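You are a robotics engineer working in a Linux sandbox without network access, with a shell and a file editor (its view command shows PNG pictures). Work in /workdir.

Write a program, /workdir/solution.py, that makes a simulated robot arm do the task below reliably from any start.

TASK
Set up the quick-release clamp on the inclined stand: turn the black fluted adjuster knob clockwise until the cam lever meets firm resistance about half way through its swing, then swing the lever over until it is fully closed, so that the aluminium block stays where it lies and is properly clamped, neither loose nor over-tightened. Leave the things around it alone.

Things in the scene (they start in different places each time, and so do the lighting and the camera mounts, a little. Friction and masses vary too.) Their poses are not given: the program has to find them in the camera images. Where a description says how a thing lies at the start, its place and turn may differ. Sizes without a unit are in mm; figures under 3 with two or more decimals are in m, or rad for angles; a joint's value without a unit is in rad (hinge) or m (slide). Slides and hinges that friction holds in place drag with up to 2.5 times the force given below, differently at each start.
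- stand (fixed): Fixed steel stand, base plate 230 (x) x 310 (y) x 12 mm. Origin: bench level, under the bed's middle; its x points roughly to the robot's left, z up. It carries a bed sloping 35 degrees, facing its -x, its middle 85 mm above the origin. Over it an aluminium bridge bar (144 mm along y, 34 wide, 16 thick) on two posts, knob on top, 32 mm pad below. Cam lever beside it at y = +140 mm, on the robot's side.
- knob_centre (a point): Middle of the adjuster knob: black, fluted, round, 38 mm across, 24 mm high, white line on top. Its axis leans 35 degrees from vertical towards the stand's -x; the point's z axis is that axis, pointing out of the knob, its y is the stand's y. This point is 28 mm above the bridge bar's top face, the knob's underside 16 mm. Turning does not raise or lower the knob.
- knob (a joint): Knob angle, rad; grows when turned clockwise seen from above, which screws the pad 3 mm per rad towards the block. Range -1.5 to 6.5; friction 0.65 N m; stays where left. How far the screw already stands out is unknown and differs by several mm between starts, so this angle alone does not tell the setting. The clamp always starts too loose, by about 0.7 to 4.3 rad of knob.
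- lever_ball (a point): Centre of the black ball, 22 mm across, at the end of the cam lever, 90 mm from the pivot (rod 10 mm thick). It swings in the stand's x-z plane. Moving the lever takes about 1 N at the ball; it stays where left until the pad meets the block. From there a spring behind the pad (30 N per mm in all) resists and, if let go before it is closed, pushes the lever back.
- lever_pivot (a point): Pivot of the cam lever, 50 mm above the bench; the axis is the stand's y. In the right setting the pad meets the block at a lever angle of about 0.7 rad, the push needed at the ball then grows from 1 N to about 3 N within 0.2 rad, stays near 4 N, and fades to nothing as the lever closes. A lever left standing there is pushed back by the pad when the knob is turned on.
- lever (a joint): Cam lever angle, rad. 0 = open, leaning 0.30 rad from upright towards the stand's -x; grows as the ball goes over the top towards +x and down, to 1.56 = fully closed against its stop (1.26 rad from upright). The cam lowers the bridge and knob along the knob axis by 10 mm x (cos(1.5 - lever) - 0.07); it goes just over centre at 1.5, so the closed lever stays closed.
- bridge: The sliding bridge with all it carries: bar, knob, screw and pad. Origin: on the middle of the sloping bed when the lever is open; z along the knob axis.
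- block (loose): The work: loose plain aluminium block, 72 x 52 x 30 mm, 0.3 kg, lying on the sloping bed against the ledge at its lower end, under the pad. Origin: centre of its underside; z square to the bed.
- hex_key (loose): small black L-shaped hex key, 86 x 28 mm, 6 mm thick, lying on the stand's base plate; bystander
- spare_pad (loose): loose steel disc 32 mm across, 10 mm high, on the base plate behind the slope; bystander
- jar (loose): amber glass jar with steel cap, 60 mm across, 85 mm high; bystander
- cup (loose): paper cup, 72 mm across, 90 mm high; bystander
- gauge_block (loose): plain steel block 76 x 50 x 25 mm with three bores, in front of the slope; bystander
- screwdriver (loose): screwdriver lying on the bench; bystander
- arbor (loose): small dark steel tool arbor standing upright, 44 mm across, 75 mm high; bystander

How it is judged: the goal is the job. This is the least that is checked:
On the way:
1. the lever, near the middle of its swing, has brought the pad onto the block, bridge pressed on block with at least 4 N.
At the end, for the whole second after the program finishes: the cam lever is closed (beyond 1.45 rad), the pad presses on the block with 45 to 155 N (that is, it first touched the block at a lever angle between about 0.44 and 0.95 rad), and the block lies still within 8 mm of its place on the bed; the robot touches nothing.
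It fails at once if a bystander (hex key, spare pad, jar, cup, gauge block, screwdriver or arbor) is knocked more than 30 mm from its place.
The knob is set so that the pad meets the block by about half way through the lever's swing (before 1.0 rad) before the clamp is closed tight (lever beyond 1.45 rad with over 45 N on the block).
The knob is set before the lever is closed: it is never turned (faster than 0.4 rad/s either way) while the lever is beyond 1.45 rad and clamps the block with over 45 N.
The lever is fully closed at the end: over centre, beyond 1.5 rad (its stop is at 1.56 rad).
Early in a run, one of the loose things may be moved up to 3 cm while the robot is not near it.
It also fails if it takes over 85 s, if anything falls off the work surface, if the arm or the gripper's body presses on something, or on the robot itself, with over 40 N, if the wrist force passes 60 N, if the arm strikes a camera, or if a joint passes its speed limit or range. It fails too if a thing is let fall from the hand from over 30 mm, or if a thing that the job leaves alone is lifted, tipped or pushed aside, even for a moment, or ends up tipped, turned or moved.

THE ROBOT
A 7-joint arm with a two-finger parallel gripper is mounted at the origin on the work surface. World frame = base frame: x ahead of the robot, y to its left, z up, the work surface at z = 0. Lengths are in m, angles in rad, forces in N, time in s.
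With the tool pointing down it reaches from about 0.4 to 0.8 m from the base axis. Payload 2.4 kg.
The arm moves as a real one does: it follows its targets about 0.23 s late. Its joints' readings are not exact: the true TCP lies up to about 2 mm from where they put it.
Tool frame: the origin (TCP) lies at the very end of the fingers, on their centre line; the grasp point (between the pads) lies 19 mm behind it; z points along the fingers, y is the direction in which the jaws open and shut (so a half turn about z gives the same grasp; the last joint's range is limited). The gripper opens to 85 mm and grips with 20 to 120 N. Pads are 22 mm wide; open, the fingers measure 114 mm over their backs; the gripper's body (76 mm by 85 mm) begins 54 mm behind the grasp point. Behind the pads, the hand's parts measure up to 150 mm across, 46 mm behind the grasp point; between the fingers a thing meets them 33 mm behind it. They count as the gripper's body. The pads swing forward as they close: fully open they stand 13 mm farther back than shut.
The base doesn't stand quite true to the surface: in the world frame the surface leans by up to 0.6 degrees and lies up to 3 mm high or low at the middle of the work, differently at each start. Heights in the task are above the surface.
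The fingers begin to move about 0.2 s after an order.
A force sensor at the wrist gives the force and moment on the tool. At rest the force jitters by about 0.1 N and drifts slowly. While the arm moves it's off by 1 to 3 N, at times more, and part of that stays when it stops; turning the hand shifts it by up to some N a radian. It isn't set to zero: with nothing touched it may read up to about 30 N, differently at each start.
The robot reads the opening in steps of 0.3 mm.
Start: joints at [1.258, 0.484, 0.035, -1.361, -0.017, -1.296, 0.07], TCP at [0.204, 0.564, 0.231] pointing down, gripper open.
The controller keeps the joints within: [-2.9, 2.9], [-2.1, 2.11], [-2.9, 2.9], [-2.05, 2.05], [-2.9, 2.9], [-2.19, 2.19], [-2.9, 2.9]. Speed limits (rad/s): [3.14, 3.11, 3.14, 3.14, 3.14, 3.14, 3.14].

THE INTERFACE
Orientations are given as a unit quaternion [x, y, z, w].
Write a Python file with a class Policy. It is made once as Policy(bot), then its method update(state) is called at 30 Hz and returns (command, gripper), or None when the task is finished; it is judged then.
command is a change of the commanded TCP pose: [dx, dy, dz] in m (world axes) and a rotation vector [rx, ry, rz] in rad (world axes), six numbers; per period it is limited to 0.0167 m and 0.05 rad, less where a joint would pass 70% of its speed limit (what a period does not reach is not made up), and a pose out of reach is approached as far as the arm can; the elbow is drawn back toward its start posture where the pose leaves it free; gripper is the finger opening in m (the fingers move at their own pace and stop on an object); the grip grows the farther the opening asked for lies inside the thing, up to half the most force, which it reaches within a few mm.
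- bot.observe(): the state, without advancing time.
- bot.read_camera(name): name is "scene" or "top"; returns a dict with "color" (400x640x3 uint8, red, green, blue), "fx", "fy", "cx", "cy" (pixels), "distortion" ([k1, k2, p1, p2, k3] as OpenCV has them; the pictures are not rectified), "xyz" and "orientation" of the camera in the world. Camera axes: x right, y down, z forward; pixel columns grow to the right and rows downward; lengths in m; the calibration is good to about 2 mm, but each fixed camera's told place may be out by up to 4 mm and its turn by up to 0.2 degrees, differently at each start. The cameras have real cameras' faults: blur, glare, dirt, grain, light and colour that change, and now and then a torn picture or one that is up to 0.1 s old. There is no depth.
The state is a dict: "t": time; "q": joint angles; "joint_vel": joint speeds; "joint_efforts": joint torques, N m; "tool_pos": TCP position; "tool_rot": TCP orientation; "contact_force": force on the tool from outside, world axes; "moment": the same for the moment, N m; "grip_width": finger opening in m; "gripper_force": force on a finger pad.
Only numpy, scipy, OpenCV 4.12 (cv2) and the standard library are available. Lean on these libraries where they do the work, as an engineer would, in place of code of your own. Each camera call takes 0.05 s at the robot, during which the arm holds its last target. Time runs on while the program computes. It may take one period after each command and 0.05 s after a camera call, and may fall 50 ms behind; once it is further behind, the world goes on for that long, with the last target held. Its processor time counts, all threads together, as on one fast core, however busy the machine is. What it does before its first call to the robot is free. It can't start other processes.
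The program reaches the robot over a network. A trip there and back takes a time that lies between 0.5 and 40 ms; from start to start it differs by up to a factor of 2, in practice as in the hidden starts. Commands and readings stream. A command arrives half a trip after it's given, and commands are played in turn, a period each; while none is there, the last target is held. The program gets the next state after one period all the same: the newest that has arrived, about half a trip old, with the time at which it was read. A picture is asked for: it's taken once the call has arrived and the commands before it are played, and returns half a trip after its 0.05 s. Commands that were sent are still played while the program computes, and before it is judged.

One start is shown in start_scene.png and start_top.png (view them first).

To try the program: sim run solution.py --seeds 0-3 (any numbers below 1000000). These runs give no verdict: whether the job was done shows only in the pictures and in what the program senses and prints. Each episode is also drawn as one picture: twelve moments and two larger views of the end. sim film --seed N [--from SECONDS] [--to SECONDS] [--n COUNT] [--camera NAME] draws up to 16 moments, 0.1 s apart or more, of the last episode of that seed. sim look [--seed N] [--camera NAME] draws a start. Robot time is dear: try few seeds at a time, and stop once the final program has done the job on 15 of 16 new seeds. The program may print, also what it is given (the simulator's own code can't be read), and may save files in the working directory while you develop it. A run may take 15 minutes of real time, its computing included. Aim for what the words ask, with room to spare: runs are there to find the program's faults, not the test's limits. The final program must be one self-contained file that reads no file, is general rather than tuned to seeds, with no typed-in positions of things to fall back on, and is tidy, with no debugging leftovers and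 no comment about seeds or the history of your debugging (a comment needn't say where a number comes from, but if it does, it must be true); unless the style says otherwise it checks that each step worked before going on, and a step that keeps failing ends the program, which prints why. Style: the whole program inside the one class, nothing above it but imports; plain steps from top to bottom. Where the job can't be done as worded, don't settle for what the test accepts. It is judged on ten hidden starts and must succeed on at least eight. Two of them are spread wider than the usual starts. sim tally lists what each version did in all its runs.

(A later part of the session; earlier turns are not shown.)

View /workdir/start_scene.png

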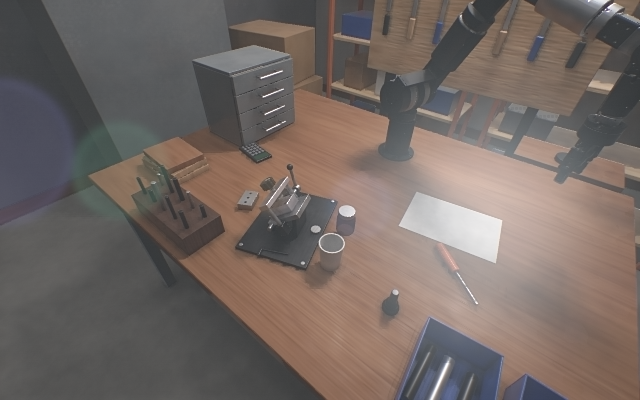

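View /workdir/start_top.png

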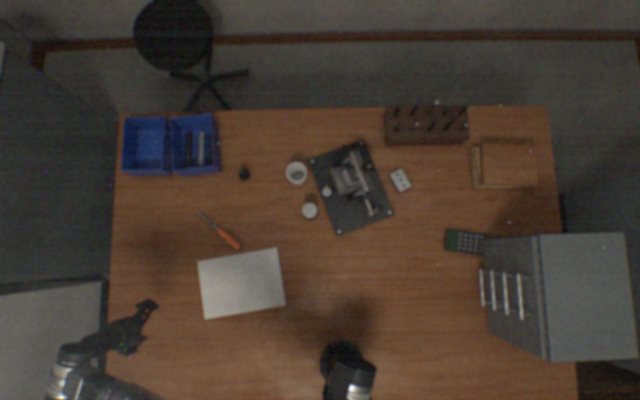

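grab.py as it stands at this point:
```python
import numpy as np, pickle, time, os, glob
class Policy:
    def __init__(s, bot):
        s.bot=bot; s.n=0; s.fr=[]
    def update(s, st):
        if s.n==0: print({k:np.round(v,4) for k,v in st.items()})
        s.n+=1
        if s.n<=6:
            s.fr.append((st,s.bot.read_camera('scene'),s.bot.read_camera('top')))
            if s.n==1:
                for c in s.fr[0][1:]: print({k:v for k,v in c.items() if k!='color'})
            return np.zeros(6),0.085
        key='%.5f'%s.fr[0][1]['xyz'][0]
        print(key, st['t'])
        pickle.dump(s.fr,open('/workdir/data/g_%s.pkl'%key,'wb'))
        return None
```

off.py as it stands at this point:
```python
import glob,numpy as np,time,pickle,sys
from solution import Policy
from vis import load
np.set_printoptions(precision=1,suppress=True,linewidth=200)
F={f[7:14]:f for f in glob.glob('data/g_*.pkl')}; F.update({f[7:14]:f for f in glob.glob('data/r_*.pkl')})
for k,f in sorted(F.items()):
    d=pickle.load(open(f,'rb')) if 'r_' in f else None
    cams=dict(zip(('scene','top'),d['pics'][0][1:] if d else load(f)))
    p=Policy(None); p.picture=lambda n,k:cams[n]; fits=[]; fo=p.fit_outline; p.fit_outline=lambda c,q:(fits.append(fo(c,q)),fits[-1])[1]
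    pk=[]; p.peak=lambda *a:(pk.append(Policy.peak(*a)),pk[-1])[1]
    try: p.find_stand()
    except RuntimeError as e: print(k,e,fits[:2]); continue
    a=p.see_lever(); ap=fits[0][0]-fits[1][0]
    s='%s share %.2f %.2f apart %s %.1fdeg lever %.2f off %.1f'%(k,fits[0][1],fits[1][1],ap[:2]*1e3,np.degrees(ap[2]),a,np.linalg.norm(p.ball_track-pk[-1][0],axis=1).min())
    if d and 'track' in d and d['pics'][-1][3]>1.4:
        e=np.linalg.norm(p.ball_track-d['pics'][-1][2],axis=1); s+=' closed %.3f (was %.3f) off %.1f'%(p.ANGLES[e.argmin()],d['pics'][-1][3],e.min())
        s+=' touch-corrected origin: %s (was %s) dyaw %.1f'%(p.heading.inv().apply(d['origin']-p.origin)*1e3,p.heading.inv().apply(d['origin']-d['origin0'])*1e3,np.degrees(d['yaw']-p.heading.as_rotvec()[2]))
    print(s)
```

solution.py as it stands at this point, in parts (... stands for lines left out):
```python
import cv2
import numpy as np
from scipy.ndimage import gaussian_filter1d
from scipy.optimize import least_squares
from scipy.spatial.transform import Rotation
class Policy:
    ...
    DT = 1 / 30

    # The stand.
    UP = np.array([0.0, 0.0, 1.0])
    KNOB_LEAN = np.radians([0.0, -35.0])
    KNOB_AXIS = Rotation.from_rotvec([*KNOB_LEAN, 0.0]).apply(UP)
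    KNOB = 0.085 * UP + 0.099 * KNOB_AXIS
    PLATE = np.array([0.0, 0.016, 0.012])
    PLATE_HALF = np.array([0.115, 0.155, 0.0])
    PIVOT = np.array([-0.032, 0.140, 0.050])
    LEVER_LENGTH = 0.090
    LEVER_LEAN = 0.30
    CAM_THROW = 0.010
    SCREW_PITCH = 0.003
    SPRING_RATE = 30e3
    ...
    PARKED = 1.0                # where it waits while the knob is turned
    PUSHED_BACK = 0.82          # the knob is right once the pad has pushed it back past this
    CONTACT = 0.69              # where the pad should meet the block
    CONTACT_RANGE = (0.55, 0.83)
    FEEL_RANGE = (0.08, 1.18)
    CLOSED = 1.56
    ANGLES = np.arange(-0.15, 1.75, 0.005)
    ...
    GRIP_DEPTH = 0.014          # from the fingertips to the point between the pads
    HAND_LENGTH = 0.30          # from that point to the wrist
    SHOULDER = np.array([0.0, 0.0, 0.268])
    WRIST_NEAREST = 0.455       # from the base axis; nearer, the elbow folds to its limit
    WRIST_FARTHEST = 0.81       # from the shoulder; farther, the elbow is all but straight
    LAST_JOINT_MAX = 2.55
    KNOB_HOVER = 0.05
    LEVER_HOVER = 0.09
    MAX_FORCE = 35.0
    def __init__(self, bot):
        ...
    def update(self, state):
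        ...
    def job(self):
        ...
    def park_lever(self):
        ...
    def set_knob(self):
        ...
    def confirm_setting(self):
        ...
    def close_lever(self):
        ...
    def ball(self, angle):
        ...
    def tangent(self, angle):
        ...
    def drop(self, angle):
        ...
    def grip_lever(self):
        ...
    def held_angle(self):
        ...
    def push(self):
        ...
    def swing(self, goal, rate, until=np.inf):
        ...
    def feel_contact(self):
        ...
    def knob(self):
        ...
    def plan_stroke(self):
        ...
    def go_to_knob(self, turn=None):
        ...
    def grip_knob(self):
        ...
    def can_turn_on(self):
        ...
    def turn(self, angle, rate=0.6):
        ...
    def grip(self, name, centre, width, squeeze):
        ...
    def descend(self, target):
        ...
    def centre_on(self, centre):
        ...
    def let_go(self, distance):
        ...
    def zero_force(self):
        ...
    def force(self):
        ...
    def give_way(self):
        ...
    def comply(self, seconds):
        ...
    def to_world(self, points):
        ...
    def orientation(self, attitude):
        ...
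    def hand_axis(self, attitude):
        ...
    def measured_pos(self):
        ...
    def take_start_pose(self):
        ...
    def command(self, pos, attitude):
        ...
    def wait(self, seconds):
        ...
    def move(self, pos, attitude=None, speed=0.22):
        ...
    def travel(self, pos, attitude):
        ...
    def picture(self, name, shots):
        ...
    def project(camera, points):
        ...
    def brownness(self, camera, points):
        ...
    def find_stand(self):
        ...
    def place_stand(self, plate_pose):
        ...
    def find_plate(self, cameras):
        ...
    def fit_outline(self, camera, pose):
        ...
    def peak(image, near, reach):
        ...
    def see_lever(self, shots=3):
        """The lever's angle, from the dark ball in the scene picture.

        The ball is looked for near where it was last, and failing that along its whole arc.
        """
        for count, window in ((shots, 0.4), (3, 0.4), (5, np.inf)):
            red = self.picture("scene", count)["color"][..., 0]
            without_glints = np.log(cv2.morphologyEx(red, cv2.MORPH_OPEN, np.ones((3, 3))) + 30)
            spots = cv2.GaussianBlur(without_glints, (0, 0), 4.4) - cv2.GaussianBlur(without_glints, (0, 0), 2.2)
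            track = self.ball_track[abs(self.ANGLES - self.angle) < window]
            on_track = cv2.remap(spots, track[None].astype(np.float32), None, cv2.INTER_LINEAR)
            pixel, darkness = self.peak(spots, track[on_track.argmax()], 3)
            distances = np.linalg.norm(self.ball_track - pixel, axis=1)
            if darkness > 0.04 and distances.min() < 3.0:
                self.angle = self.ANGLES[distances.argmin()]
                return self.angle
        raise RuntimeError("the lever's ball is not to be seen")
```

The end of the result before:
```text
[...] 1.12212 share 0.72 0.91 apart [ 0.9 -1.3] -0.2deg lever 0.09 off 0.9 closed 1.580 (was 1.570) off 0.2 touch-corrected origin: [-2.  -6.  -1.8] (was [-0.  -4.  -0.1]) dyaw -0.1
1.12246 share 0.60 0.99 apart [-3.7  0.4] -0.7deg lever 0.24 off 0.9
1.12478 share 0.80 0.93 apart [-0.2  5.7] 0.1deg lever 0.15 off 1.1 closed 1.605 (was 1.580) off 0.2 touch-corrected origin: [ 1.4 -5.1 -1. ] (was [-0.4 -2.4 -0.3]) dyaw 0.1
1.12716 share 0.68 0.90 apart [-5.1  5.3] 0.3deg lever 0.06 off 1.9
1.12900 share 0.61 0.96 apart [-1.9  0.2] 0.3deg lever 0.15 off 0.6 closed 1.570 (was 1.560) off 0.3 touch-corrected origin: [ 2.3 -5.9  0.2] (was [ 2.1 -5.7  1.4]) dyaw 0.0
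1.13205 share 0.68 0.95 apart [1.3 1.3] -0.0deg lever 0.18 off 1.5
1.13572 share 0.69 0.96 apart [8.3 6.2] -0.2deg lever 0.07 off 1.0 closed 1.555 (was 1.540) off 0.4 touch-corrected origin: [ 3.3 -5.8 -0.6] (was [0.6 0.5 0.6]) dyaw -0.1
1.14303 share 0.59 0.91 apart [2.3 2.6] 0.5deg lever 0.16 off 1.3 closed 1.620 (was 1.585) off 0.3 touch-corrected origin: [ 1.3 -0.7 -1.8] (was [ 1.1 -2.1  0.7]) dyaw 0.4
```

```bash
cd /workdir; sed -i 's/PLATE = np.array(\[0.0, 0.016, 0.012\])/PLATE = np.array([0.0, 0.019, 0.012])/' solution.py; sim run grab.py --seeds 200-229 | grep -c ' ran'; python3 off.py
```

```text
30
1.10000 share 0.75 0.84 apart [-2.6  1.2] -0.4deg lever 0.14 off 0.1 closed 1.545 (was 1.560) off 1.1 touch-corrected origin: [0.7 0.9 1.7] (was [ 0.9 -0.5  0.6]) dyaw -0.1
1.10080 share 0.67 0.87 apart [ 3.6 -0.1] 0.1deg lever 0.24 off 0.9 closed 1.595 (was 1.610) off 0.2 touch-corrected origin: [-0.3 -1.1 -0.6] (was [ 0.4 -2.5  0.1]) dyaw 0.1
1.10247 share 0.72 0.85 apart [-3.5 -6.3] 0.1deg lever 0.17 off 0.1
1.10352 share 0.72 0.99 apart [-0.1 -2.9] -0.3deg lever 0.22 off 1.3
1.10425 share 0.68 0.97 apart [2.1 3.6] -0.2deg lever 0.23 off 1.2
1.10704 share 0.69 0.97 apart [1.3 2.2] -0.6deg lever 0.15 off 0.7
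1.10861 share 0.73 0.89 apart [-11.5  -3.6] 0.3deg lever 0.15 off 0.2 closed 1.540 (was 1.545) off 0.5 touch-corrected origin: [2.4 0.6 1.2] (was [ 1.6 -2.7  1. ]) dyaw -0.2
1.10955 share 0.78 0.95 apart [-2.4 -1.8] 0.2deg lever 0.07 off 0.4 closed 1.560 (was 1.580) off 0.9 touch-corrected origin: [0.3 1.1 2.2] (was [2.  2.2 1.4]) dyaw -0.1
1.11342 share 0.78 0.99 apart [-1.8  0.5] -0.5deg lever 0.10 off 1.2
1.11399 share 0.62 0.96 apart [ 3.3 -1.8] 0.0deg lever 0.26 off 0.9 closed 1.550 (was 1.560) off 0.1 touch-corrected origin: [ 0.9  1.1 -1.4] (was [0.2 0.1 0.1]) dyaw 0.0
1.11482 share 0.74 0.93 apart [1.6 0.9] -0.2deg lever 0.18 off 0.2 closed 1.540 (was 1.555) off 0.1 touch-corrected origin: [-0.2 -1.3  0.1] (was [ 0.3 -2.1  0.1]) dyaw -0.3
Traceback (most recent call last):
  File "/workdir/off.py", line 13, in <module>
    a=p.see_lever(); ap=fits[0][0]-fits[1][0]
  File "/workdir/solution.py", line 500, in see_lever
    raise RuntimeError("the lever's ball is not to be seen")
RuntimeError: the lever's ball is not to be seen
```

```bash
cd /workdir; python3 - <<'E'
s=open('off.py').read()
s=s.replace("    a=p.see_lever(); ap=","""    try: a=p.see_lever()
    except RuntimeError: a=np.nan
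    sc=cams['scene']; c0=p.ball_track[130].astype(int)-[45,30]
    t=cv2.resize(sc['color'][c0[1]:c0[1]+90,c0[0]:c0[0]+90,::-1].astype(np.uint8),None,fx=5,fy=5,interpolation=cv2.INTER_CUBIC)
    for u in p.ball_track[::20]: cv2.circle(t,tuple(((u-c0)*5+2).astype(int).tolist()),2,(0,255,0),1)
    cv2.circle(t,tuple(((pk[-1][0]-c0)*5+2).astype(int).tolist()),4,(0,0,255),1); cv2.putText(t,k,(5,15),0,.5,(0,255,0))
    tiles.append((0 if np.isnan(a) else pk[-1][1],k,t)); k+=' dark %.2f'%pk[-1][1]
    ap=""").replace("F={f","import cv2; tiles=[]\nF={f",1)
s=s.replace("s+=' touch","_=' touch")
s+="\ntiles=[t[2] for t in sorted(tiles,key=lambda t:t[:2])[:8]]; cv2.imwrite('a.png',np.vstack([np.hstack(tiles[:4]),np.hstack(tiles[4:])]))\n"
open('off.py','w').write(s)
E
python3 off.py
```

View /workdir/a.png

```text
1.10000 dark 0.19 share 0.75 0.84 apart [-2.6  1.2] -0.4deg lever 0.14 off 0.1 closed 1.545 (was 1.560) off 1.1
1.10080 dark 0.34 share 0.67 0.87 apart [ 3.6 -0.1] 0.1deg lever 0.24 off 0.9 closed 1.595 (was 1.610) off 0.2
1.10247 dark 0.24 share 0.72 0.85 apart [-3.5 -6.3] 0.1deg lever 0.17 off 0.1
1.10352 dark 0.34 share 0.72 0.99 apart [-0.1 -2.9] -0.3deg lever 0.22 off 1.3
1.10425 dark 0.15 share 0.68 0.97 apart [2.1 3.6] -0.2deg lever 0.23 off 1.2
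1.10704 dark 0.29 share 0.69 0.97 apart [1.3 2.2] -0.6deg lever 0.15 off 0.7
1.10861 dark 0.19 share 0.73 0.89 apart [-11.5  -3.6] 0.3deg lever 0.15 off 0.2 closed 1.540 (was 1.545) off 0.5
1.10955 dark 0.27 share 0.78 0.95 apart [-2.4 -1.8] 0.2deg lever 0.07 off 0.4 closed 1.560 (was 1.580) off 0.9
1.11342 dark 0.32 share 0.78 0.99 apart [-1.8  0.5] -0.5deg lever 0.10 off 1.2
1.11399 dark 0.26 share 0.62 0.96 apart [ 3.3 -1.8] 0.0deg lever 0.26 off 0.9 closed 1.550 (was 1.560) off 0.1
1.11482 dark 0.26 share 0.74 0.93 apart [1.6 0.9] -0.2deg lever 0.18 off 0.2 closed 1.540 (was 1.555) off 0.1
1.11585 dark 0.03 share 0.66 0.96 apart [ 2.8 -9.8] 0.1deg lever nan off 0.2
1.11612 dark 0.21 share 0.87 0.96 apart [ 7.6 -3.6] -0.1deg lever 0.28 off 1.1 closed 1.560 (was 1.580) off 0.5
1.11620 dark 0.24 share 0.84 0.89 apart [-3.5  0.7] -0.1deg lever 0.21 off 0.2
1.11685 dark 0.20 share 0.78 0.91 apart [-2.1  6.6] 0.2deg lever 0.31 off 0.2
1.11985 dark 0.22 share 0.74 0.91 apart [1.6 3.7] 0.1deg lever 0.07 off 1.3
1.12077 dark 0.10 share 0.78 0.86 apart [-3.6  4.1] -0.2deg lever 0.22 off 0.0
1.12195 dark 0.29 share 0.76 0.93 apart [-6.2  2.3] 0.1deg lever 0.06 off 1.3 closed 1.585 (was 1.575) off 0.1
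1.12212 dark 0.09 share 0.72 0.91 apart [ 0.9 -1.3] -0.2deg lever 0.11 off 0.3 closed 1.565 (was 1.570) off 0.7
1.12246 dark 0.34 share 0.60 0.99 apart [-3.7  0.4] -0.7deg lever 0.25 off 0.2
1.12355 dark 0.29 share 0.79 0.97 apart [1.1 8.9] 0.1deg lever 0.28 off 0.5
1.12478 dark 0.24 share 0.80 0.93 apart [-0.2  5.7] 0.1deg lever 0.16 off 0.4 closed 1.590 (was 1.580) off 0.2
1.12524 dark 0.15 share 0.77 0.98 apart [ 2.4 -5.2] 0.2deg lever 0.28 off 0.1
1.12716 dark 0.24 share 0.68 0.90 apart [-5.1  5.3] 0.3deg lever 0.07 off 1.6
1.12900 dark 0.29 share 0.61 0.96 apart [-1.9  0.2] 0.3deg lever 0.16 off 0.2 closed 1.555 (was 1.560) off 0.2
1.12968 dark 0.20 share 0.75 0.96 apart [-10.4  -1.5] -0.1deg lever 0.13 off 0.8
1.13047 dark 0.27 share 0.77 0.98 apart [-1.6 -3.6] 0.1deg lever 0.27 off 1.0
1.13205 dark 0.27 share 0.68 0.95 apart [1.3 1.3] -0.0deg lever 0.19 off 1.3
1.13305 dark 0.26 share 0.80 0.98 apart [-1.3 -8.1] 0.2deg lever 0.28 off 0.1
1.13461 dark 0.16 share 0.85 0.94 apart [4. 6.] -0.3deg lever 0.21 off 0.6
1.13521 dark 0.26 share 0.66 0.93 apart [ 3.3 -4.4] -0.3deg lever 0.14 off 0.4
1.13572 dark 0.23 share 0.69 0.96 apart [8.3 6.2] -0.2deg lever 0.09 off 0.3 closed 1.545 (was 1.540) off 0.1
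1.13607 dark 0.25 share 0.81 0.87 apart [-0.1  5. ] -0.3deg lever 0.10 off 0.7
1.13610 dark 0.24 share 0.73 0.87 apart [-5.2 -4.5] -0.2deg lever 0.08 off 0.0
1.13697 dark 0.19 share 0.79 0.92 apart [4.7 1.2] 0.0deg lever 0.17 off 1.3
1.13781 dark 0.20 share 0.63 0.96 apart [5.  1.9] -0.1deg lever 0.28 off 0.6
1.13827 dark 0.33 share 0.79 0.96 apart [0.2 0.6] 0.1deg lever 0.12 off 1.0
1.13855 dark 0.32 share 0.63 0.99 apart [0.3 0.7] -0.2deg lever 0.23 off 1.0
1.14020 dark 0.24 share 0.71 0.96 apart [ 6. -5.] 0.0deg lever 0.10 off 1.2
1.14089 dark 0.36 share 0.71 0.98 apart [ 1.6 -2.1] -0.0deg lever 0.27 off 0.8
1.14303 dark 0.36 share 0.59 0.91 apart [2.3 2.6] 0.5deg lever 0.16 off 0.9 closed 1.595 (was 1.585) off 0.4
1.14344 dark 0.29 share 0.86 0.91 apart [ 0.1 -0.6] 0.1deg lever 0.17 off 0.1
1.14407 dark 0.28 share 0.71 0.97 apart [ 6.3 -3.6] -0.0deg lever 0.30 off 0.1
1.14417 dark 0.36 share 0.75 0.98 apart [0.1 0.7] -0.0deg lever 0.06 off 1.0
1.14437 dark 0.22 share 0.72 0.94 apart [-4.6  3.2] -0.1deg lever 0.03 off 0.1
1.14869 dark 0.24 share 0.80 1.00 apart [3.7 0.5] -0.3deg lever 0.03 off 0.3
```

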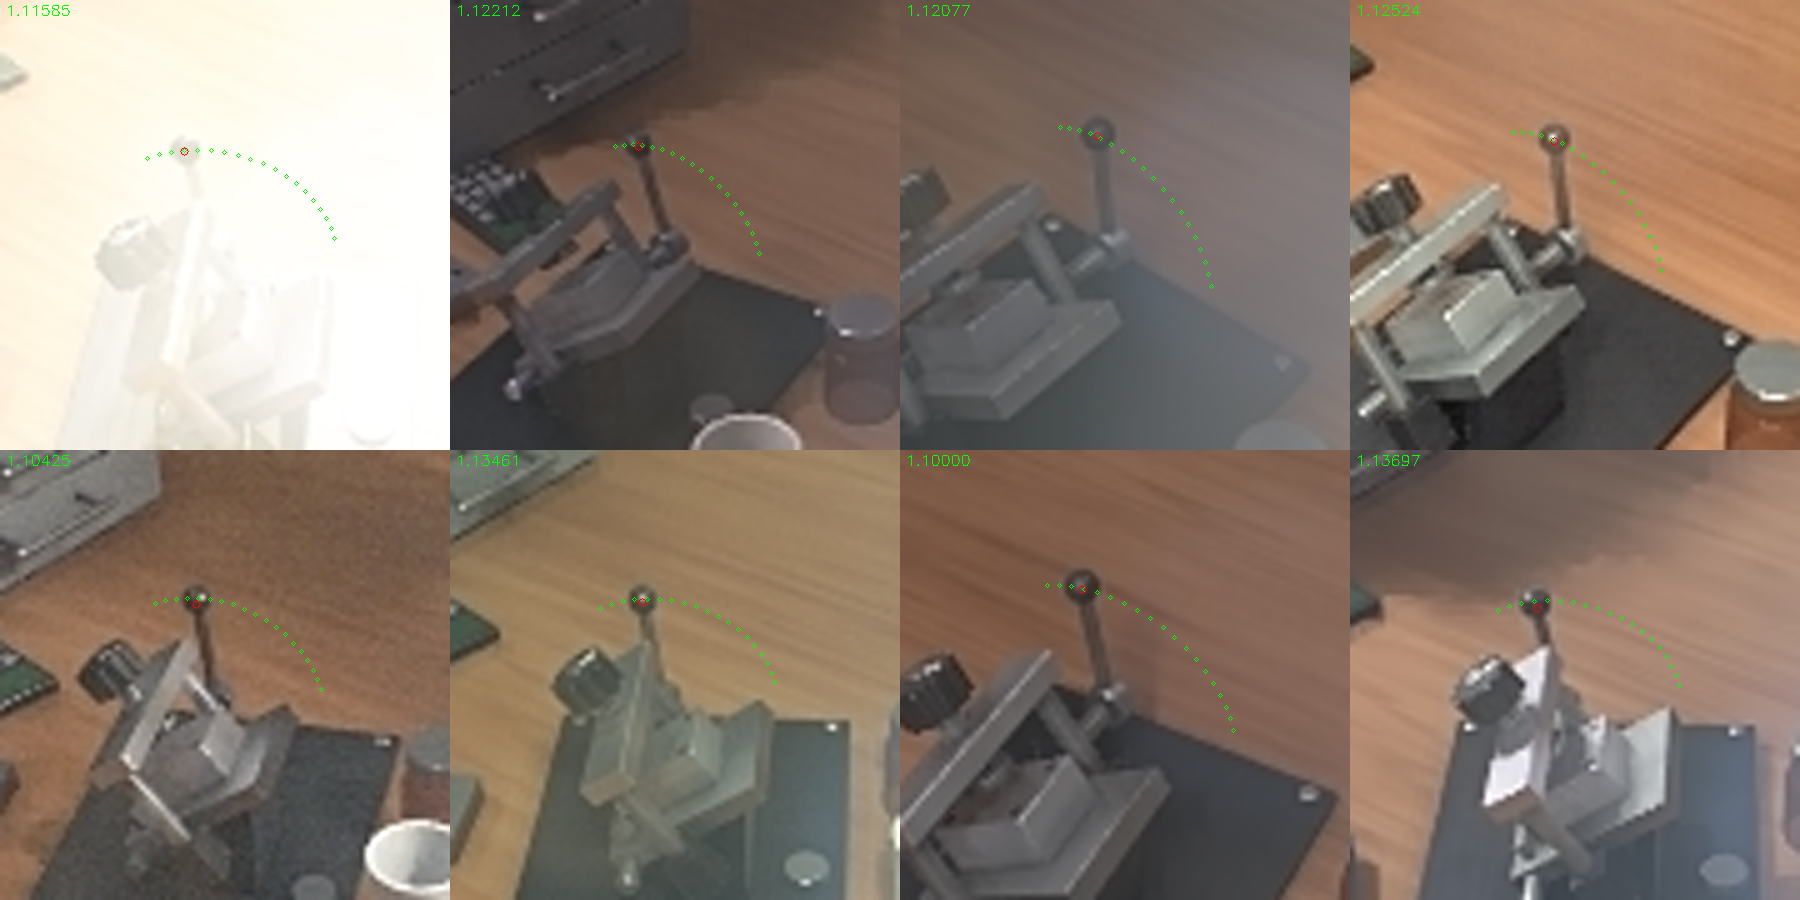

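```bash
cd /workdir; python3 - <<'E'
s=open('solution.py').read()
a=s.index("            track = self.ball_track[abs("); b=s.index("                self.angle = self.ANGLES[dist")
s=s[:a]+'''            on_track = cv2.remap(spots, self.ball_track[None].astype(np.float32), None, cv2.INTER_LINEAR)[0]
            near = abs(self.ANGLES - self.angle) < window
            pixel, darkness = self.peak(spots, self.ball_track[near][on_track[near].argmax()], 3)
            distances = np.linalg.norm(self.ball_track - pixel, axis=1)
            # Glare washes out ball and bench alike, so the ball is judged against the rest of the arc.
            clutter = np.percentile(abs(on_track), 30)
            if darkness > max(5 * clutter, 0.003) and distances.min() < 3.0:
'''+s[b:]
open('solution.py','w').write(s)
open('sol_t.py','w').write(s.replace("            if darkness > max(","            print('ratio %.1f'%(darkness/(clutter+1e-9)))\n            if darkness > max("))
E
sed 's/from solution/from sol_t/' off.py > off_t.py; python3 off_t.py > o.txt; grep ratio o.txt | sort -k2 -n | head -5; grep -c nan o.txt; grep -c dark o.txt
ls -tr data/g_*.pkl | tail -30 | grep -n 1.11585
for s in $(seq 200 229); do echo -n; done; ls -l --time-style=full-iso -tr data/g_*.pkl | tail -30 | awk '{print NR+199,$7,$9}' | grep -B2 -A2 1.11585
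```

```text
ratio 13.1
ratio 13.2
ratio 18.9
ratio 19.2
ratio 22.0
0
46
2:data/g_1.11585.pkl
200 07:24:32.219094655 data/g_1.10425.pkl
201 07:24:32.347094654 data/g_1.11585.pkl
202 07:24:32.495094652 data/g_1.10704.pkl
203 07:24:32.739094650 data/g_1.13855.pkl
```

```bash
cd /workdir; best=$(for s in 200 201 202 203; do f=$(sim look --seed $s --camera scene | sed 's/picture: //'); python3 -c "import cv2;print(int(cv2.imread('$f').mean()),$s)"; done | sort -n | tail -1 | cut -d' ' -f2); echo glare seed $best; sim run solution.py --seeds 101,111,$best
```

```text
glare seed 203
seed 101: ran (42.82 s, 0.05 s of it while the program computed)
  peaks (forces smoothed over 0.04 s; joint_speed as a share of its limit): {'wrist_N': 18.77, 'joint_speed': 0.44}
  printed:
    The pad has pushed the lever back to 0.78 rad.
    The lever meets resistance at 0.65 rad.
    The lever stands at 1.61 rad.
    The clamp is set and closed.
seed 111: ran (43.58 s, 0.06 s of it while the program computed)
  peaks (forces smoothed over 0.04 s; joint_speed as a share of its limit): {'wrist_N': 22.46, 'joint_speed': 0.53}
  printed:
    The pad has pushed the lever back to 0.77 rad.
    The lever meets resistance at 0.67 rad.
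    The lever stands at 1.59 rad.
    The clamp is set and closed.
seed 203: ran (42.2 s)
  peaks (forces smoothed over 0.04 s; joint_speed as a share of its limit): {'wrist_N': 18.84, 'joint_speed': 0.43}
  printed:
    The pad has pushed the lever back to 0.80 rad.
    The lever meets resistance at 0.70 rad.
    The lever stands at 1.59 rad.
    The clamp is set and closed.
seed 101 drawn, picture: /workdir/pics/film_80_101.png
seed 111 drawn, picture: /workdir/pics/film_80_111.png
seed 203 drawn, picture: /workdir/pics/film_80_203.png
3 run
```

```bash
cd /workdir; python3 - <<'E'
import cv2,glob,os,numpy as np,pickle
fs=sorted(glob.glob('pics/look_*.png'),key=os.path.getmtime)[-4:]
ref=pickle.load(open('data/g_1.11585.pkl','rb'))[0][1]['color'][...,::-1].astype(float)
for s,f in zip(range(200,204),fs): print(s,round(np.abs(cv2.imread(f)-ref).mean(),1))
E
awk 'length>120' solution.py; sed -n '1,145p;385,520p' solution.py
```

```text
200 72.2
201 90.5
202 61.7
203 1.2
import cv2
import numpy as np
from scipy.ndimage import gaussian_filter1d
from scipy.optimize import least_squares
from scipy.spatial.transform import Rotation


class Policy:
    """Sets and closes the quick-release clamp.

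    The lever is parked a little past half way and the knob is turned until the
    scene camera sees the pad push the lever back. The hand then feels where the
    lever meets resistance and, if that is about half way, closes it.

    Points and forces are in the stand's frame. The hand's position is that of a
    point between its pads. Its attitude is four angles: a lean from the vertical
    (about x and y), a clockwise spin about the leaning axis, and a slant about
    the direction of the jaws. Steps are generators that yield a command a period.
    """

    DT = 1 / 30

    # The stand.
    UP = np.array([0.0, 0.0, 1.0])
    KNOB_LEAN = np.radians([0.0, -35.0])
    KNOB_AXIS = Rotation.from_rotvec([*KNOB_LEAN, 0.0]).apply(UP)
    KNOB = 0.085 * UP + 0.099 * KNOB_AXIS
    PLATE = np.array([0.0, 0.019, 0.012])
    PLATE_HALF = np.array([0.115, 0.155, 0.0])
    PIVOT = np.array([-0.032, 0.140, 0.050])
    LEVER_LENGTH = 0.090
    LEVER_LEAN = 0.30
    CAM_THROW = 0.010
    SCREW_PITCH = 0.003
    SPRING_RATE = 30e3

    # Lever angles.
    PARKED = 1.0                # where it waits while the knob is turned
    PUSHED_BACK = 0.82          # the knob is right once the pad has pushed it back past this
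    CONTACT = 0.69              # where the pad should meet the block
    CONTACT_RANGE = (0.55, 0.83)
    FEEL_RANGE = (0.08, 1.18)
    CLOSED = 1.56
    ANGLES = np.arange(-0.15, 1.75, 0.005)

    # The robot.
    GRIP_DEPTH = 0.014          # from the fingertips to the point between the pads
    HAND_LENGTH = 0.30          # from that point to the wrist
    SHOULDER = np.array([0.0, 0.0, 0.268])
    WRIST_NEAREST = 0.455       # from the base axis; nearer, the elbow folds to its limit
    WRIST_FARTHEST = 0.81       # from the shoulder; farther, the elbow is all but straight
    LAST_JOINT_MAX = 2.55
    KNOB_HOVER = 0.05
    LEVER_HOVER = 0.09
    MAX_FORCE = 35.0

    def __init__(self, bot):
        self.bot = bot
        self.opening = 0.085
        self.angle = 0.2        # the lever's, as last seen or moved to; it starts nearly open
        self.steps = self.job()

    def update(self, state):
        self.state = state
        try:
            return next(self.steps), self.opening
        except StopIteration:
            return None

    # ------------------------------------------------------------------ the job

    def job(self):
        try:
            self.find_stand()
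            self.take_start_pose()
            yield from self.move(self.pos + 0.04 * self.UP)
            yield from self.park_lever()
            yield from self.set_knob()
            yield from self.confirm_setting()
            yield from self.close_lever()
            print("The clamp is set and closed.")
        except RuntimeError as reason:
            print("Stopped:", reason)
            if self.state["gripper_force"] > 5:
                yield from self.let_go(self.KNOB_HOVER)

    def park_lever(self):
        """Leave the lever standing a little past half way, and go over to the knob."""
        for _ in range(2):
            yield from self.grip_lever()
            yield from self.swing(self.PARKED, rate=0.5)
            yield from self.let_go(self.LEVER_HOVER + 0.02)
            yield from self.go_to_knob()
            if self.CONTACT < self.see_lever() < self.PARKED + 0.15:
                return
        raise RuntimeError("the lever does not stay past half way")

    def set_knob(self):
        """Turn the knob clockwise until the pad has pushed the lever back."""
        parked = self.angle
        for regrip in range(4):
            if regrip:
                yield from self.go_to_knob()
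            yield from self.grip_knob()
            while self.angle > self.PUSHED_BACK and self.can_turn_on():
                yield from self.turn(0.08)
                if self.see_lever(shots=1) < parked - 0.03:
                    # The pad is on the block: let the arm catch up and look properly.
                    yield from self.comply(0.4)
                    self.see_lever()
            yield from self.comply(0.2)
            yield from self.let_go(self.KNOB_HOVER)
            if self.see_lever() < self.PUSHED_BACK + 0.03:
                print(f"The pad has pushed the lever back to {self.angle:.2f} rad.")
                return
        raise RuntimeError("turning the knob does not push the lever back")

    def confirm_setting(self):
        """Feel where the lever meets resistance; correct the knob if that is not half way."""
        for corrections_left in (1, 0):
            yield from self.grip_lever()
            contact = yield from self.feel_contact()
            print(f"The lever meets resistance at {contact:.2f} rad.")
            if self.CONTACT_RANGE[0] < contact < self.CONTACT_RANGE[1]:
                return
            yield from self.swing(0.3, rate=0.5)
            if corrections_left:
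                turn = (self.drop(contact) - self.drop(self.CONTACT)) / self.SCREW_PITCH
                yield from self.let_go(self.LEVER_HOVER)
                yield from self.go_to_knob(turn)
                yield from self.grip_knob()
                yield from self.turn(turn)
                yield from self.comply(0.4)
                yield from self.let_go(self.KNOB_HOVER)
        raise RuntimeError("the lever does not meet resistance half way; the clamp is left open")

    def close_lever(self):
        """Swing the held lever on to its stop, let go, and see that it stays there."""
        for regrip in range(2):
            if regrip:
                yield from self.grip_lever()
            yield from self.swing(self.CLOSED - 0.08, rate=0.35)
            yield from self.swing(self.CLOSED + 0.15, rate=0.08, until=8.0)
            at_stop = self.push() > 8.0
            yield from self.let_go(0.15)
                return
            self.pos = self.measured_pos()
            for _ in range(10):
                yield np.r_[0.0, 0.0, 0.0, lag.as_rotvec() / 10]
        raise RuntimeError("the arm cannot reach the clamp")

    # -------------------------------------------------------------- the cameras

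    def picture(self, name, shots):
        """The median of some pictures, which removes grain and torn ones."""
        frames = [self.bot.read_camera(name) for _ in range(shots)]
        color = np.median([frame["color"] for frame in frames], axis=0)
        return dict(frames[0], color=color.astype(np.float32))

    @staticmethod
    def project(camera, points):
        to_camera = Rotation.from_quat(camera["orientation"]).inv()
        points = to_camera.apply(np.reshape(points, (-1, 3)) - camera["xyz"])
        matrix = np.array([[camera["fx"], 0, camera["cx"]], [0, camera["fy"], camera["cy"]], [0, 0, 1]])
        distortion = np.asarray(camera["distortion"], float)
        return cv2.projectPoints(points, np.zeros(3), np.zeros(3), matrix, distortion)[0][:, 0]

    def brownness(self, camera, points):
        """How much a grid of world points looks like the wooden bench rather than like steel."""
        pixels = self.project(camera, points).reshape(*points.shape[:2], 2).astype(np.float32)
        color = cv2.remap(camera["color"], pixels, None, cv2.INTER_LINEAR, borderMode=cv2.BORDER_REPLICATE)
        return np.log(color[..., 0] + 20) - 0.7 * np.log(color[..., 2] + 20)

    def find_stand(self):
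        """Find the base plate, then fit its outline in each camera; the two must agree."""
        for _ in range(3):
            scene, top = self.picture("scene", 5), self.picture("top", 5)
            rough = self.find_plate([scene, top])
            in_scene, scene_share = self.fit_outline(scene, rough)
            in_top, top_share = self.fit_outline(top, rough)
            apart = in_scene - in_top
            if min(scene_share, top_share) > 0.35 and np.hypot(*apart[:2]) < 0.025 and abs(apart[2]) < 0.06:
                # The ball is watched in the scene picture, so its track rests on that picture alone.
                self.place_stand(in_scene)
                self.ball_track = self.project(scene, self.to_world(self.ball(self.ANGLES)))
                self.place_stand(in_top + 0.4 * apart)
                return
        raise RuntimeError("the stand was not found")

    def place_stand(self, plate_pose):
        x, y, yaw = plate_pose
        self.heading = Rotation.from_euler("z", yaw)
        self.origin = np.array([x, y, self.PLATE[2]]) - self.heading.apply(self.PLATE)

    def find_plate(self, cameras):
        """The rough pose (x, y, yaw) of the grey rectangle on the brown bench."""
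        cell, half = 0.005, 44
        x, y = np.meshgrid(np.arange(0.15, 1.08, cell), np.arange(-0.55, 0.55, cell))
        plane = np.dstack([x, y, np.full_like(x, self.PLATE[2])])
        brown = sum(self.brownness(camera, plane) for camera in cameras)
        dx, dy = np.meshgrid(*2 * [np.arange(-half, half + 1) * cell])
        matches = []
        for yaw in np.radians(np.arange(30, 166, 2)):
            outside = np.maximum(abs(dx * np.cos(yaw) + dy * np.sin(yaw)) - self.PLATE_HALF[0],
                                 abs(dy * np.cos(yaw) - dx * np.sin(yaw)) - self.PLATE_HALF[1])
            plate, edge = outside < 0, abs(outside) < 0.02
            around, rim = edge & ~plate, edge & plate
            template = around / around.sum() - (plate / plate.sum() + 3 * rim / rim.sum()) / 4
            scores = cv2.matchTemplate(brown, template.astype(np.float32), cv2.TM_CCORR)
            _, contrast, _, (column, row) = cv2.minMaxLoc(scores)
            matches.append((contrast, *plane[row + half, column + half, :2], yaw))
        return np.array(max(matches)[1:])

    def fit_outline(self, camera, pose):
        """Fit the plate's pose to its edges in one picture; also returns the share that fits."""
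        outward = np.repeat([[1.0, 0, 0], [0, 1.0, 0], [-1.0, 0, 0], [0, -1.0, 0]], 25, axis=0)
        along = np.cross(self.UP, outward) * np.tile(np.linspace(-0.9, 0.9, 25), 4)[:, None]
        edge = (outward + along) * self.PLATE_HALF
        for reach in (0.022, 0.010):
            heading = Rotation.from_euler("z", pose[2])
            points, normals = heading.apply(edge) + [*pose[:2], 0.0], heading.apply(outward)
            # A side that faces the camera meets the bench at its foot, the others at their top.
            points[np.sum((camera["xyz"] - points) * normals, axis=1) < 0, 2] = self.PLATE[2]
            offsets = np.arange(-reach, reach, 0.0005)
            profiles = self.brownness(camera, points[:, None] + offsets[:, None] * normals[:, None])
            slopes = gaussian_filter1d(profiles, 4, axis=1, order=1, mode="nearest")
            found = offsets[slopes.argmax(axis=1)]
            weights = np.clip(slopes.max(axis=1) / np.median(slopes.max(axis=1)), 0.0, 1.0)
            # The unknowns: a shift, a turn, and how much blur has swollen the outline.
            terms = np.column_stack([normals[:, :2], np.cross(edge, outward)[:, 2], np.ones(len(edge))])
            change = np.zeros(4)
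            for loss in ("soft_l1", "cauchy"):
                change = least_squares(lambda c: weights * (terms @ c - found) / 0.001, change, loss=loss).x
            pose = pose + change[:3]
        return pose, np.mean(abs(terms @ change - found) < 0.002)

    @staticmethod
    def peak(image, near, reach):
        """The highest point near a pixel, to a fraction of a pixel, and its height."""
        patch = cv2.getRectSubPix(image, (2 * reach + 1, 2 * reach + 1), tuple(near))
        patch = cv2.resize(patch, None, fx=9, fy=9, interpolation=cv2.INTER_LANCZOS4)
        _, height, _, place = cv2.minMaxLoc(patch)
        return near + (np.array(place) - 4) / 9 - reach, height

    def see_lever(self, shots=3):
        """The lever's angle, from the dark ball in the scene picture.

        The ball is looked for near where it was last, and failing that along its whole arc.
        """
        for count, window in ((shots, 0.4), (3, 0.4), (5, np.inf)):
            red = self.picture("scene", count)["color"][..., 0]
            without_glints = np.log(cv2.morphologyEx(red, cv2.MORPH_OPEN, np.ones((3, 3))) + 30)
            spots = cv2.GaussianBlur(without_glints, (0, 0), 4.4) - cv2.GaussianBlur(without_glints, (0, 0), 2.2)
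            on_track = cv2.remap(spots, self.ball_track[None].astype(np.float32), None, cv2.INTER_LINEAR)[0]
            near = abs(self.ANGLES - self.angle) < window
            pixel, darkness = self.peak(spots, self.ball_track[near][on_track[near].argmax()], 3)
            distances = np.linalg.norm(self.ball_track - pixel, axis=1)
            # Glare washes out ball and bench alike, so the ball is judged against the rest of the arc.
            clutter = np.percentile(abs(on_track), 30)
            if darkness > max(5 * clutter, 0.003) and distances.min() < 3.0:
                self.angle = self.ANGLES[distances.argmin()]
                return self.angle
        raise RuntimeError("the lever's ball is not to be seen")
```

```bash
cd /workdir; (sim run solution.py --seeds 300-307; sim run solution.py --seeds 308-315) > final.txt; grep -v -e drawn -e printed final.txt | sed 's/peaks (.*)://' | tr '\n' ' ' | sed 's/seed /\nseed /g; s/  */ /g'; echo; sim tally | tail -3; grep drawn final.txt | head -2
```

```text

seed 300: ran (45.12 s, 0.05 s of it while the program computed) {'wrist_N': 19.0, 'joint_speed': 0.45} The pad has pushed the lever back to 0.79 rad. The lever meets resistance at 0.67 rad. The lever stands at 1.57 rad. The clamp is set and closed. 
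seed 301: ran (41.66 s, 0.05 s of it while the program computed) {'wrist_N': 17.91, 'joint_speed': 0.42} The pad has pushed the lever back to 0.79 rad. The lever meets resistance at 0.70 rad. The lever stands at 1.58 rad. The clamp is set and closed. 
seed 302: ran (41.64 s) {'wrist_N': 17.09, 'joint_speed': 0.45} The pad has pushed the lever back to 0.78 rad. The lever meets resistance at 0.69 rad. The lever stands at 1.57 rad. The clamp is set and closed. 
seed 303: ran (45.3 s, 0.05 s of it while the program computed) {'wrist_N': 16.36, 'joint_speed': 0.49} The pad has pushed the lever back to 0.76 rad. The lever meets resistance at 0.65 rad. The lever stands at 1.56 rad. The clamp is set and closed. 
seed 304: ran (44.29 s) {'wrist_N': 17.72, 'joint_speed': 0.45} The pad has pushed the lever back to 0.78 rad. The lever meets resistance at 0.67 rad. The lever stands at 1.55 rad. The clamp is set and closed. 
seed 305: ran (41.48 s) {'wrist_N': 19.89, 'joint_speed': 0.51} The pad has pushed the lever back to 0.80 rad. The lever meets resistance at 0.66 rad. The lever stands at 1.57 rad. The clamp is set and closed. 
seed 306: ran (43.59 s, 0.05 s of it while the program computed) {'wrist_N': 18.56, 'joint_speed': 0.42} The pad has pushed the lever back to 0.77 rad. The lever meets resistance at 0.69 rad. The lever stands at 1.57 rad. The clamp is set and closed. 
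seed 307: ran (43.22 s, 0.08 s of it while the program computed) {'wrist_N': 16.63, 'joint_speed': 0.44} The pad has pushed the lever back to 0.78 rad. The lever meets resistance at 0.65 rad. The lever stands at 1.57 rad. The clamp is set and closed. 8 run 
seed 308: ran (43.5 s, 0.11 s of it while the program computed) {'wrist_N': 16.71, 'joint_speed': 0.45} The pad has pushed the lever back to 0.77 rad. The lever meets resistance at 0.67 rad. The lever stands at 1.58 rad. The clamp is set and closed. 
seed 309: ran (45.24 s, 0.09 s of it while the program computed) {'wrist_N': 19.11, 'joint_speed': 0.45} The pad has pushed the lever back to 0.79 rad. The lever meets resistance at 0.67 rad. The lever stands at 1.59 rad. The clamp is set and closed. 
seed 310: ran (44.59 s, 0.05 s of it while the program computed) {'wrist_N': 20.67, 'joint_speed': 0.49} The pad has pushed the lever back to 0.80 rad. The lever meets resistance at 0.68 rad. The lever stands at 1.61 rad. The clamp is set and closed. 
seed 311: ran (41.66 s) {'wrist_N': 17.46, 'joint_speed': 0.46} The pad has pushed the lever back to 0.77 rad. The lever meets resistance at 0.65 rad. The lever stands at 1.59 rad. The clamp is set and closed. 
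seed 312: ran (45.55 s, 0.07 s of it while the program computed) {'wrist_N': 20.68, 'joint_speed': 0.47} The pad has pushed the lever back to 0.80 rad. The lever meets resistance at 0.67 rad. The lever stands at 1.58 rad. The clamp is set and closed. 
seed 313: ran (54.08 s) {'wrist_N': 16.57, 'joint_speed': 0.51} The pad has pushed the lever back to 0.79 rad. The lever meets resistance at 0.68 rad. The lever stands at 1.60 rad. The clamp is set and closed. 
seed 314: ran (55.32 s, 0.06 s of it while the program computed) {'wrist_N': 16.15, 'joint_speed': 0.5} The pad has pushed the lever back to 0.78 rad. The lever meets resistance at 0.70 rad. The lever stands at 1.58 rad. The clamp is set and closed. 
seed 315: ran (46.59 s) {'wrist_N': 18.4, 'joint_speed': 0.46} The pad has pushed the lever back to 0.78 rad. The lever meets resistance at 0.69 rad. The lever stands at 1.61 rad. The clamp is set and closed. 8 run 
version 7, tight.py: 1 runs, on seeds 1; peak wrist force 19 N, highest fall 0 mm, largest shift of a thing to be left alone 0 mm
version 8, solution.py: 16 runs, on seeds 100-115; peak wrist force 24 N, highest fall 0 mm, largest shift of a thing to be left alone 0 mm
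version 9, solution.py as it stands: 19 runs, on seeds 101,111,203,300-315; peak wrist force 22 N, highest fall 0 mm, largest shift of a thing to be left alone 0 mm
seed 300 drawn, picture: /workdir/pics/film_88_300.png
seed 301 drawn, picture: /workdir/pics/film_88_301.png
```

```bash
cd /workdir; for s in 300 310 314; do f=$(sim film --seed $s --n 2 --camera scene | sed 's/picture: //'); cp $f blk_$s.png; done; python3 - <<'E'
import cv2,numpy as np
ims=[cv2.imread('blk_%d.png'%s) for s in (300,310,314)]; print(ims[0].shape)
rows=[]
for im in ims:
    h,w=im.shape[:2]; t=h*4//3; row=[]
    for k in range(2):
        c=im[:,k*t:(k+1)*t]; row.append(cv2.resize(c[int(h*.33):int(h*.68),int(t*.3):int(t*.62)],(600,490),interpolation=cv2.INTER_CUBIC))
    rows.append(np.hstack(row))
cv2.imwrite('a.png',np.vstack(rows))
E
```

View /workdir/a.png

```text
(450, 1200, 3)
```

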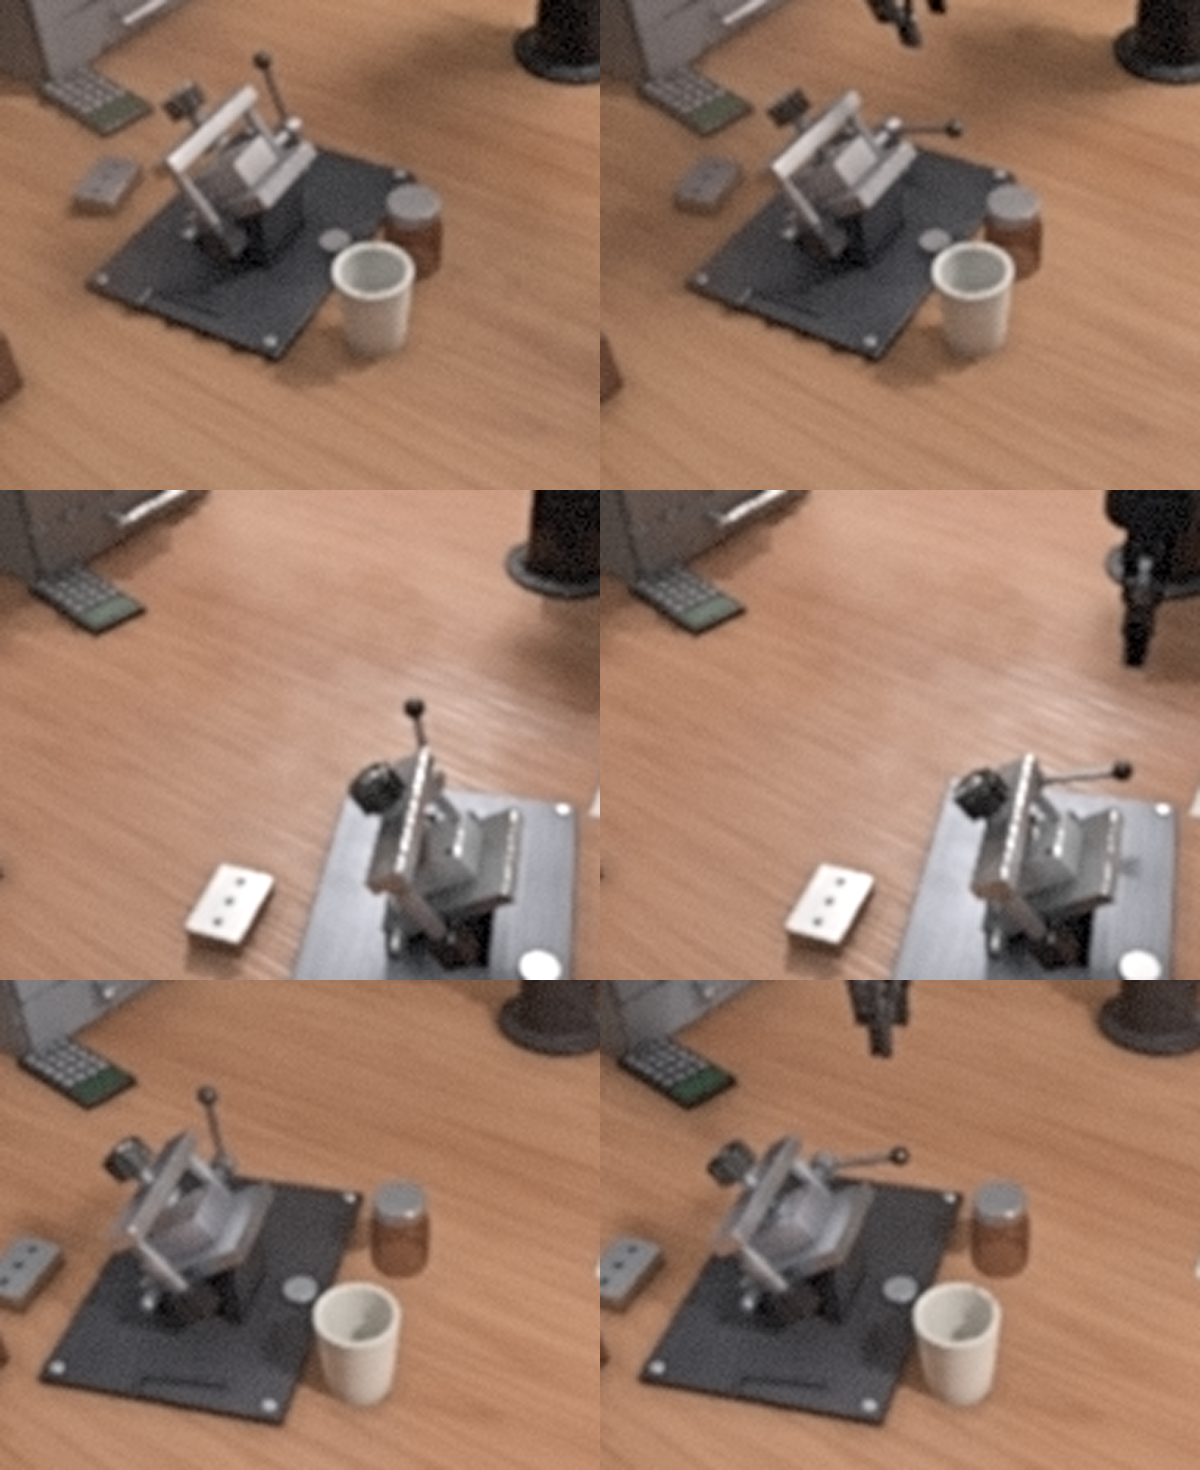

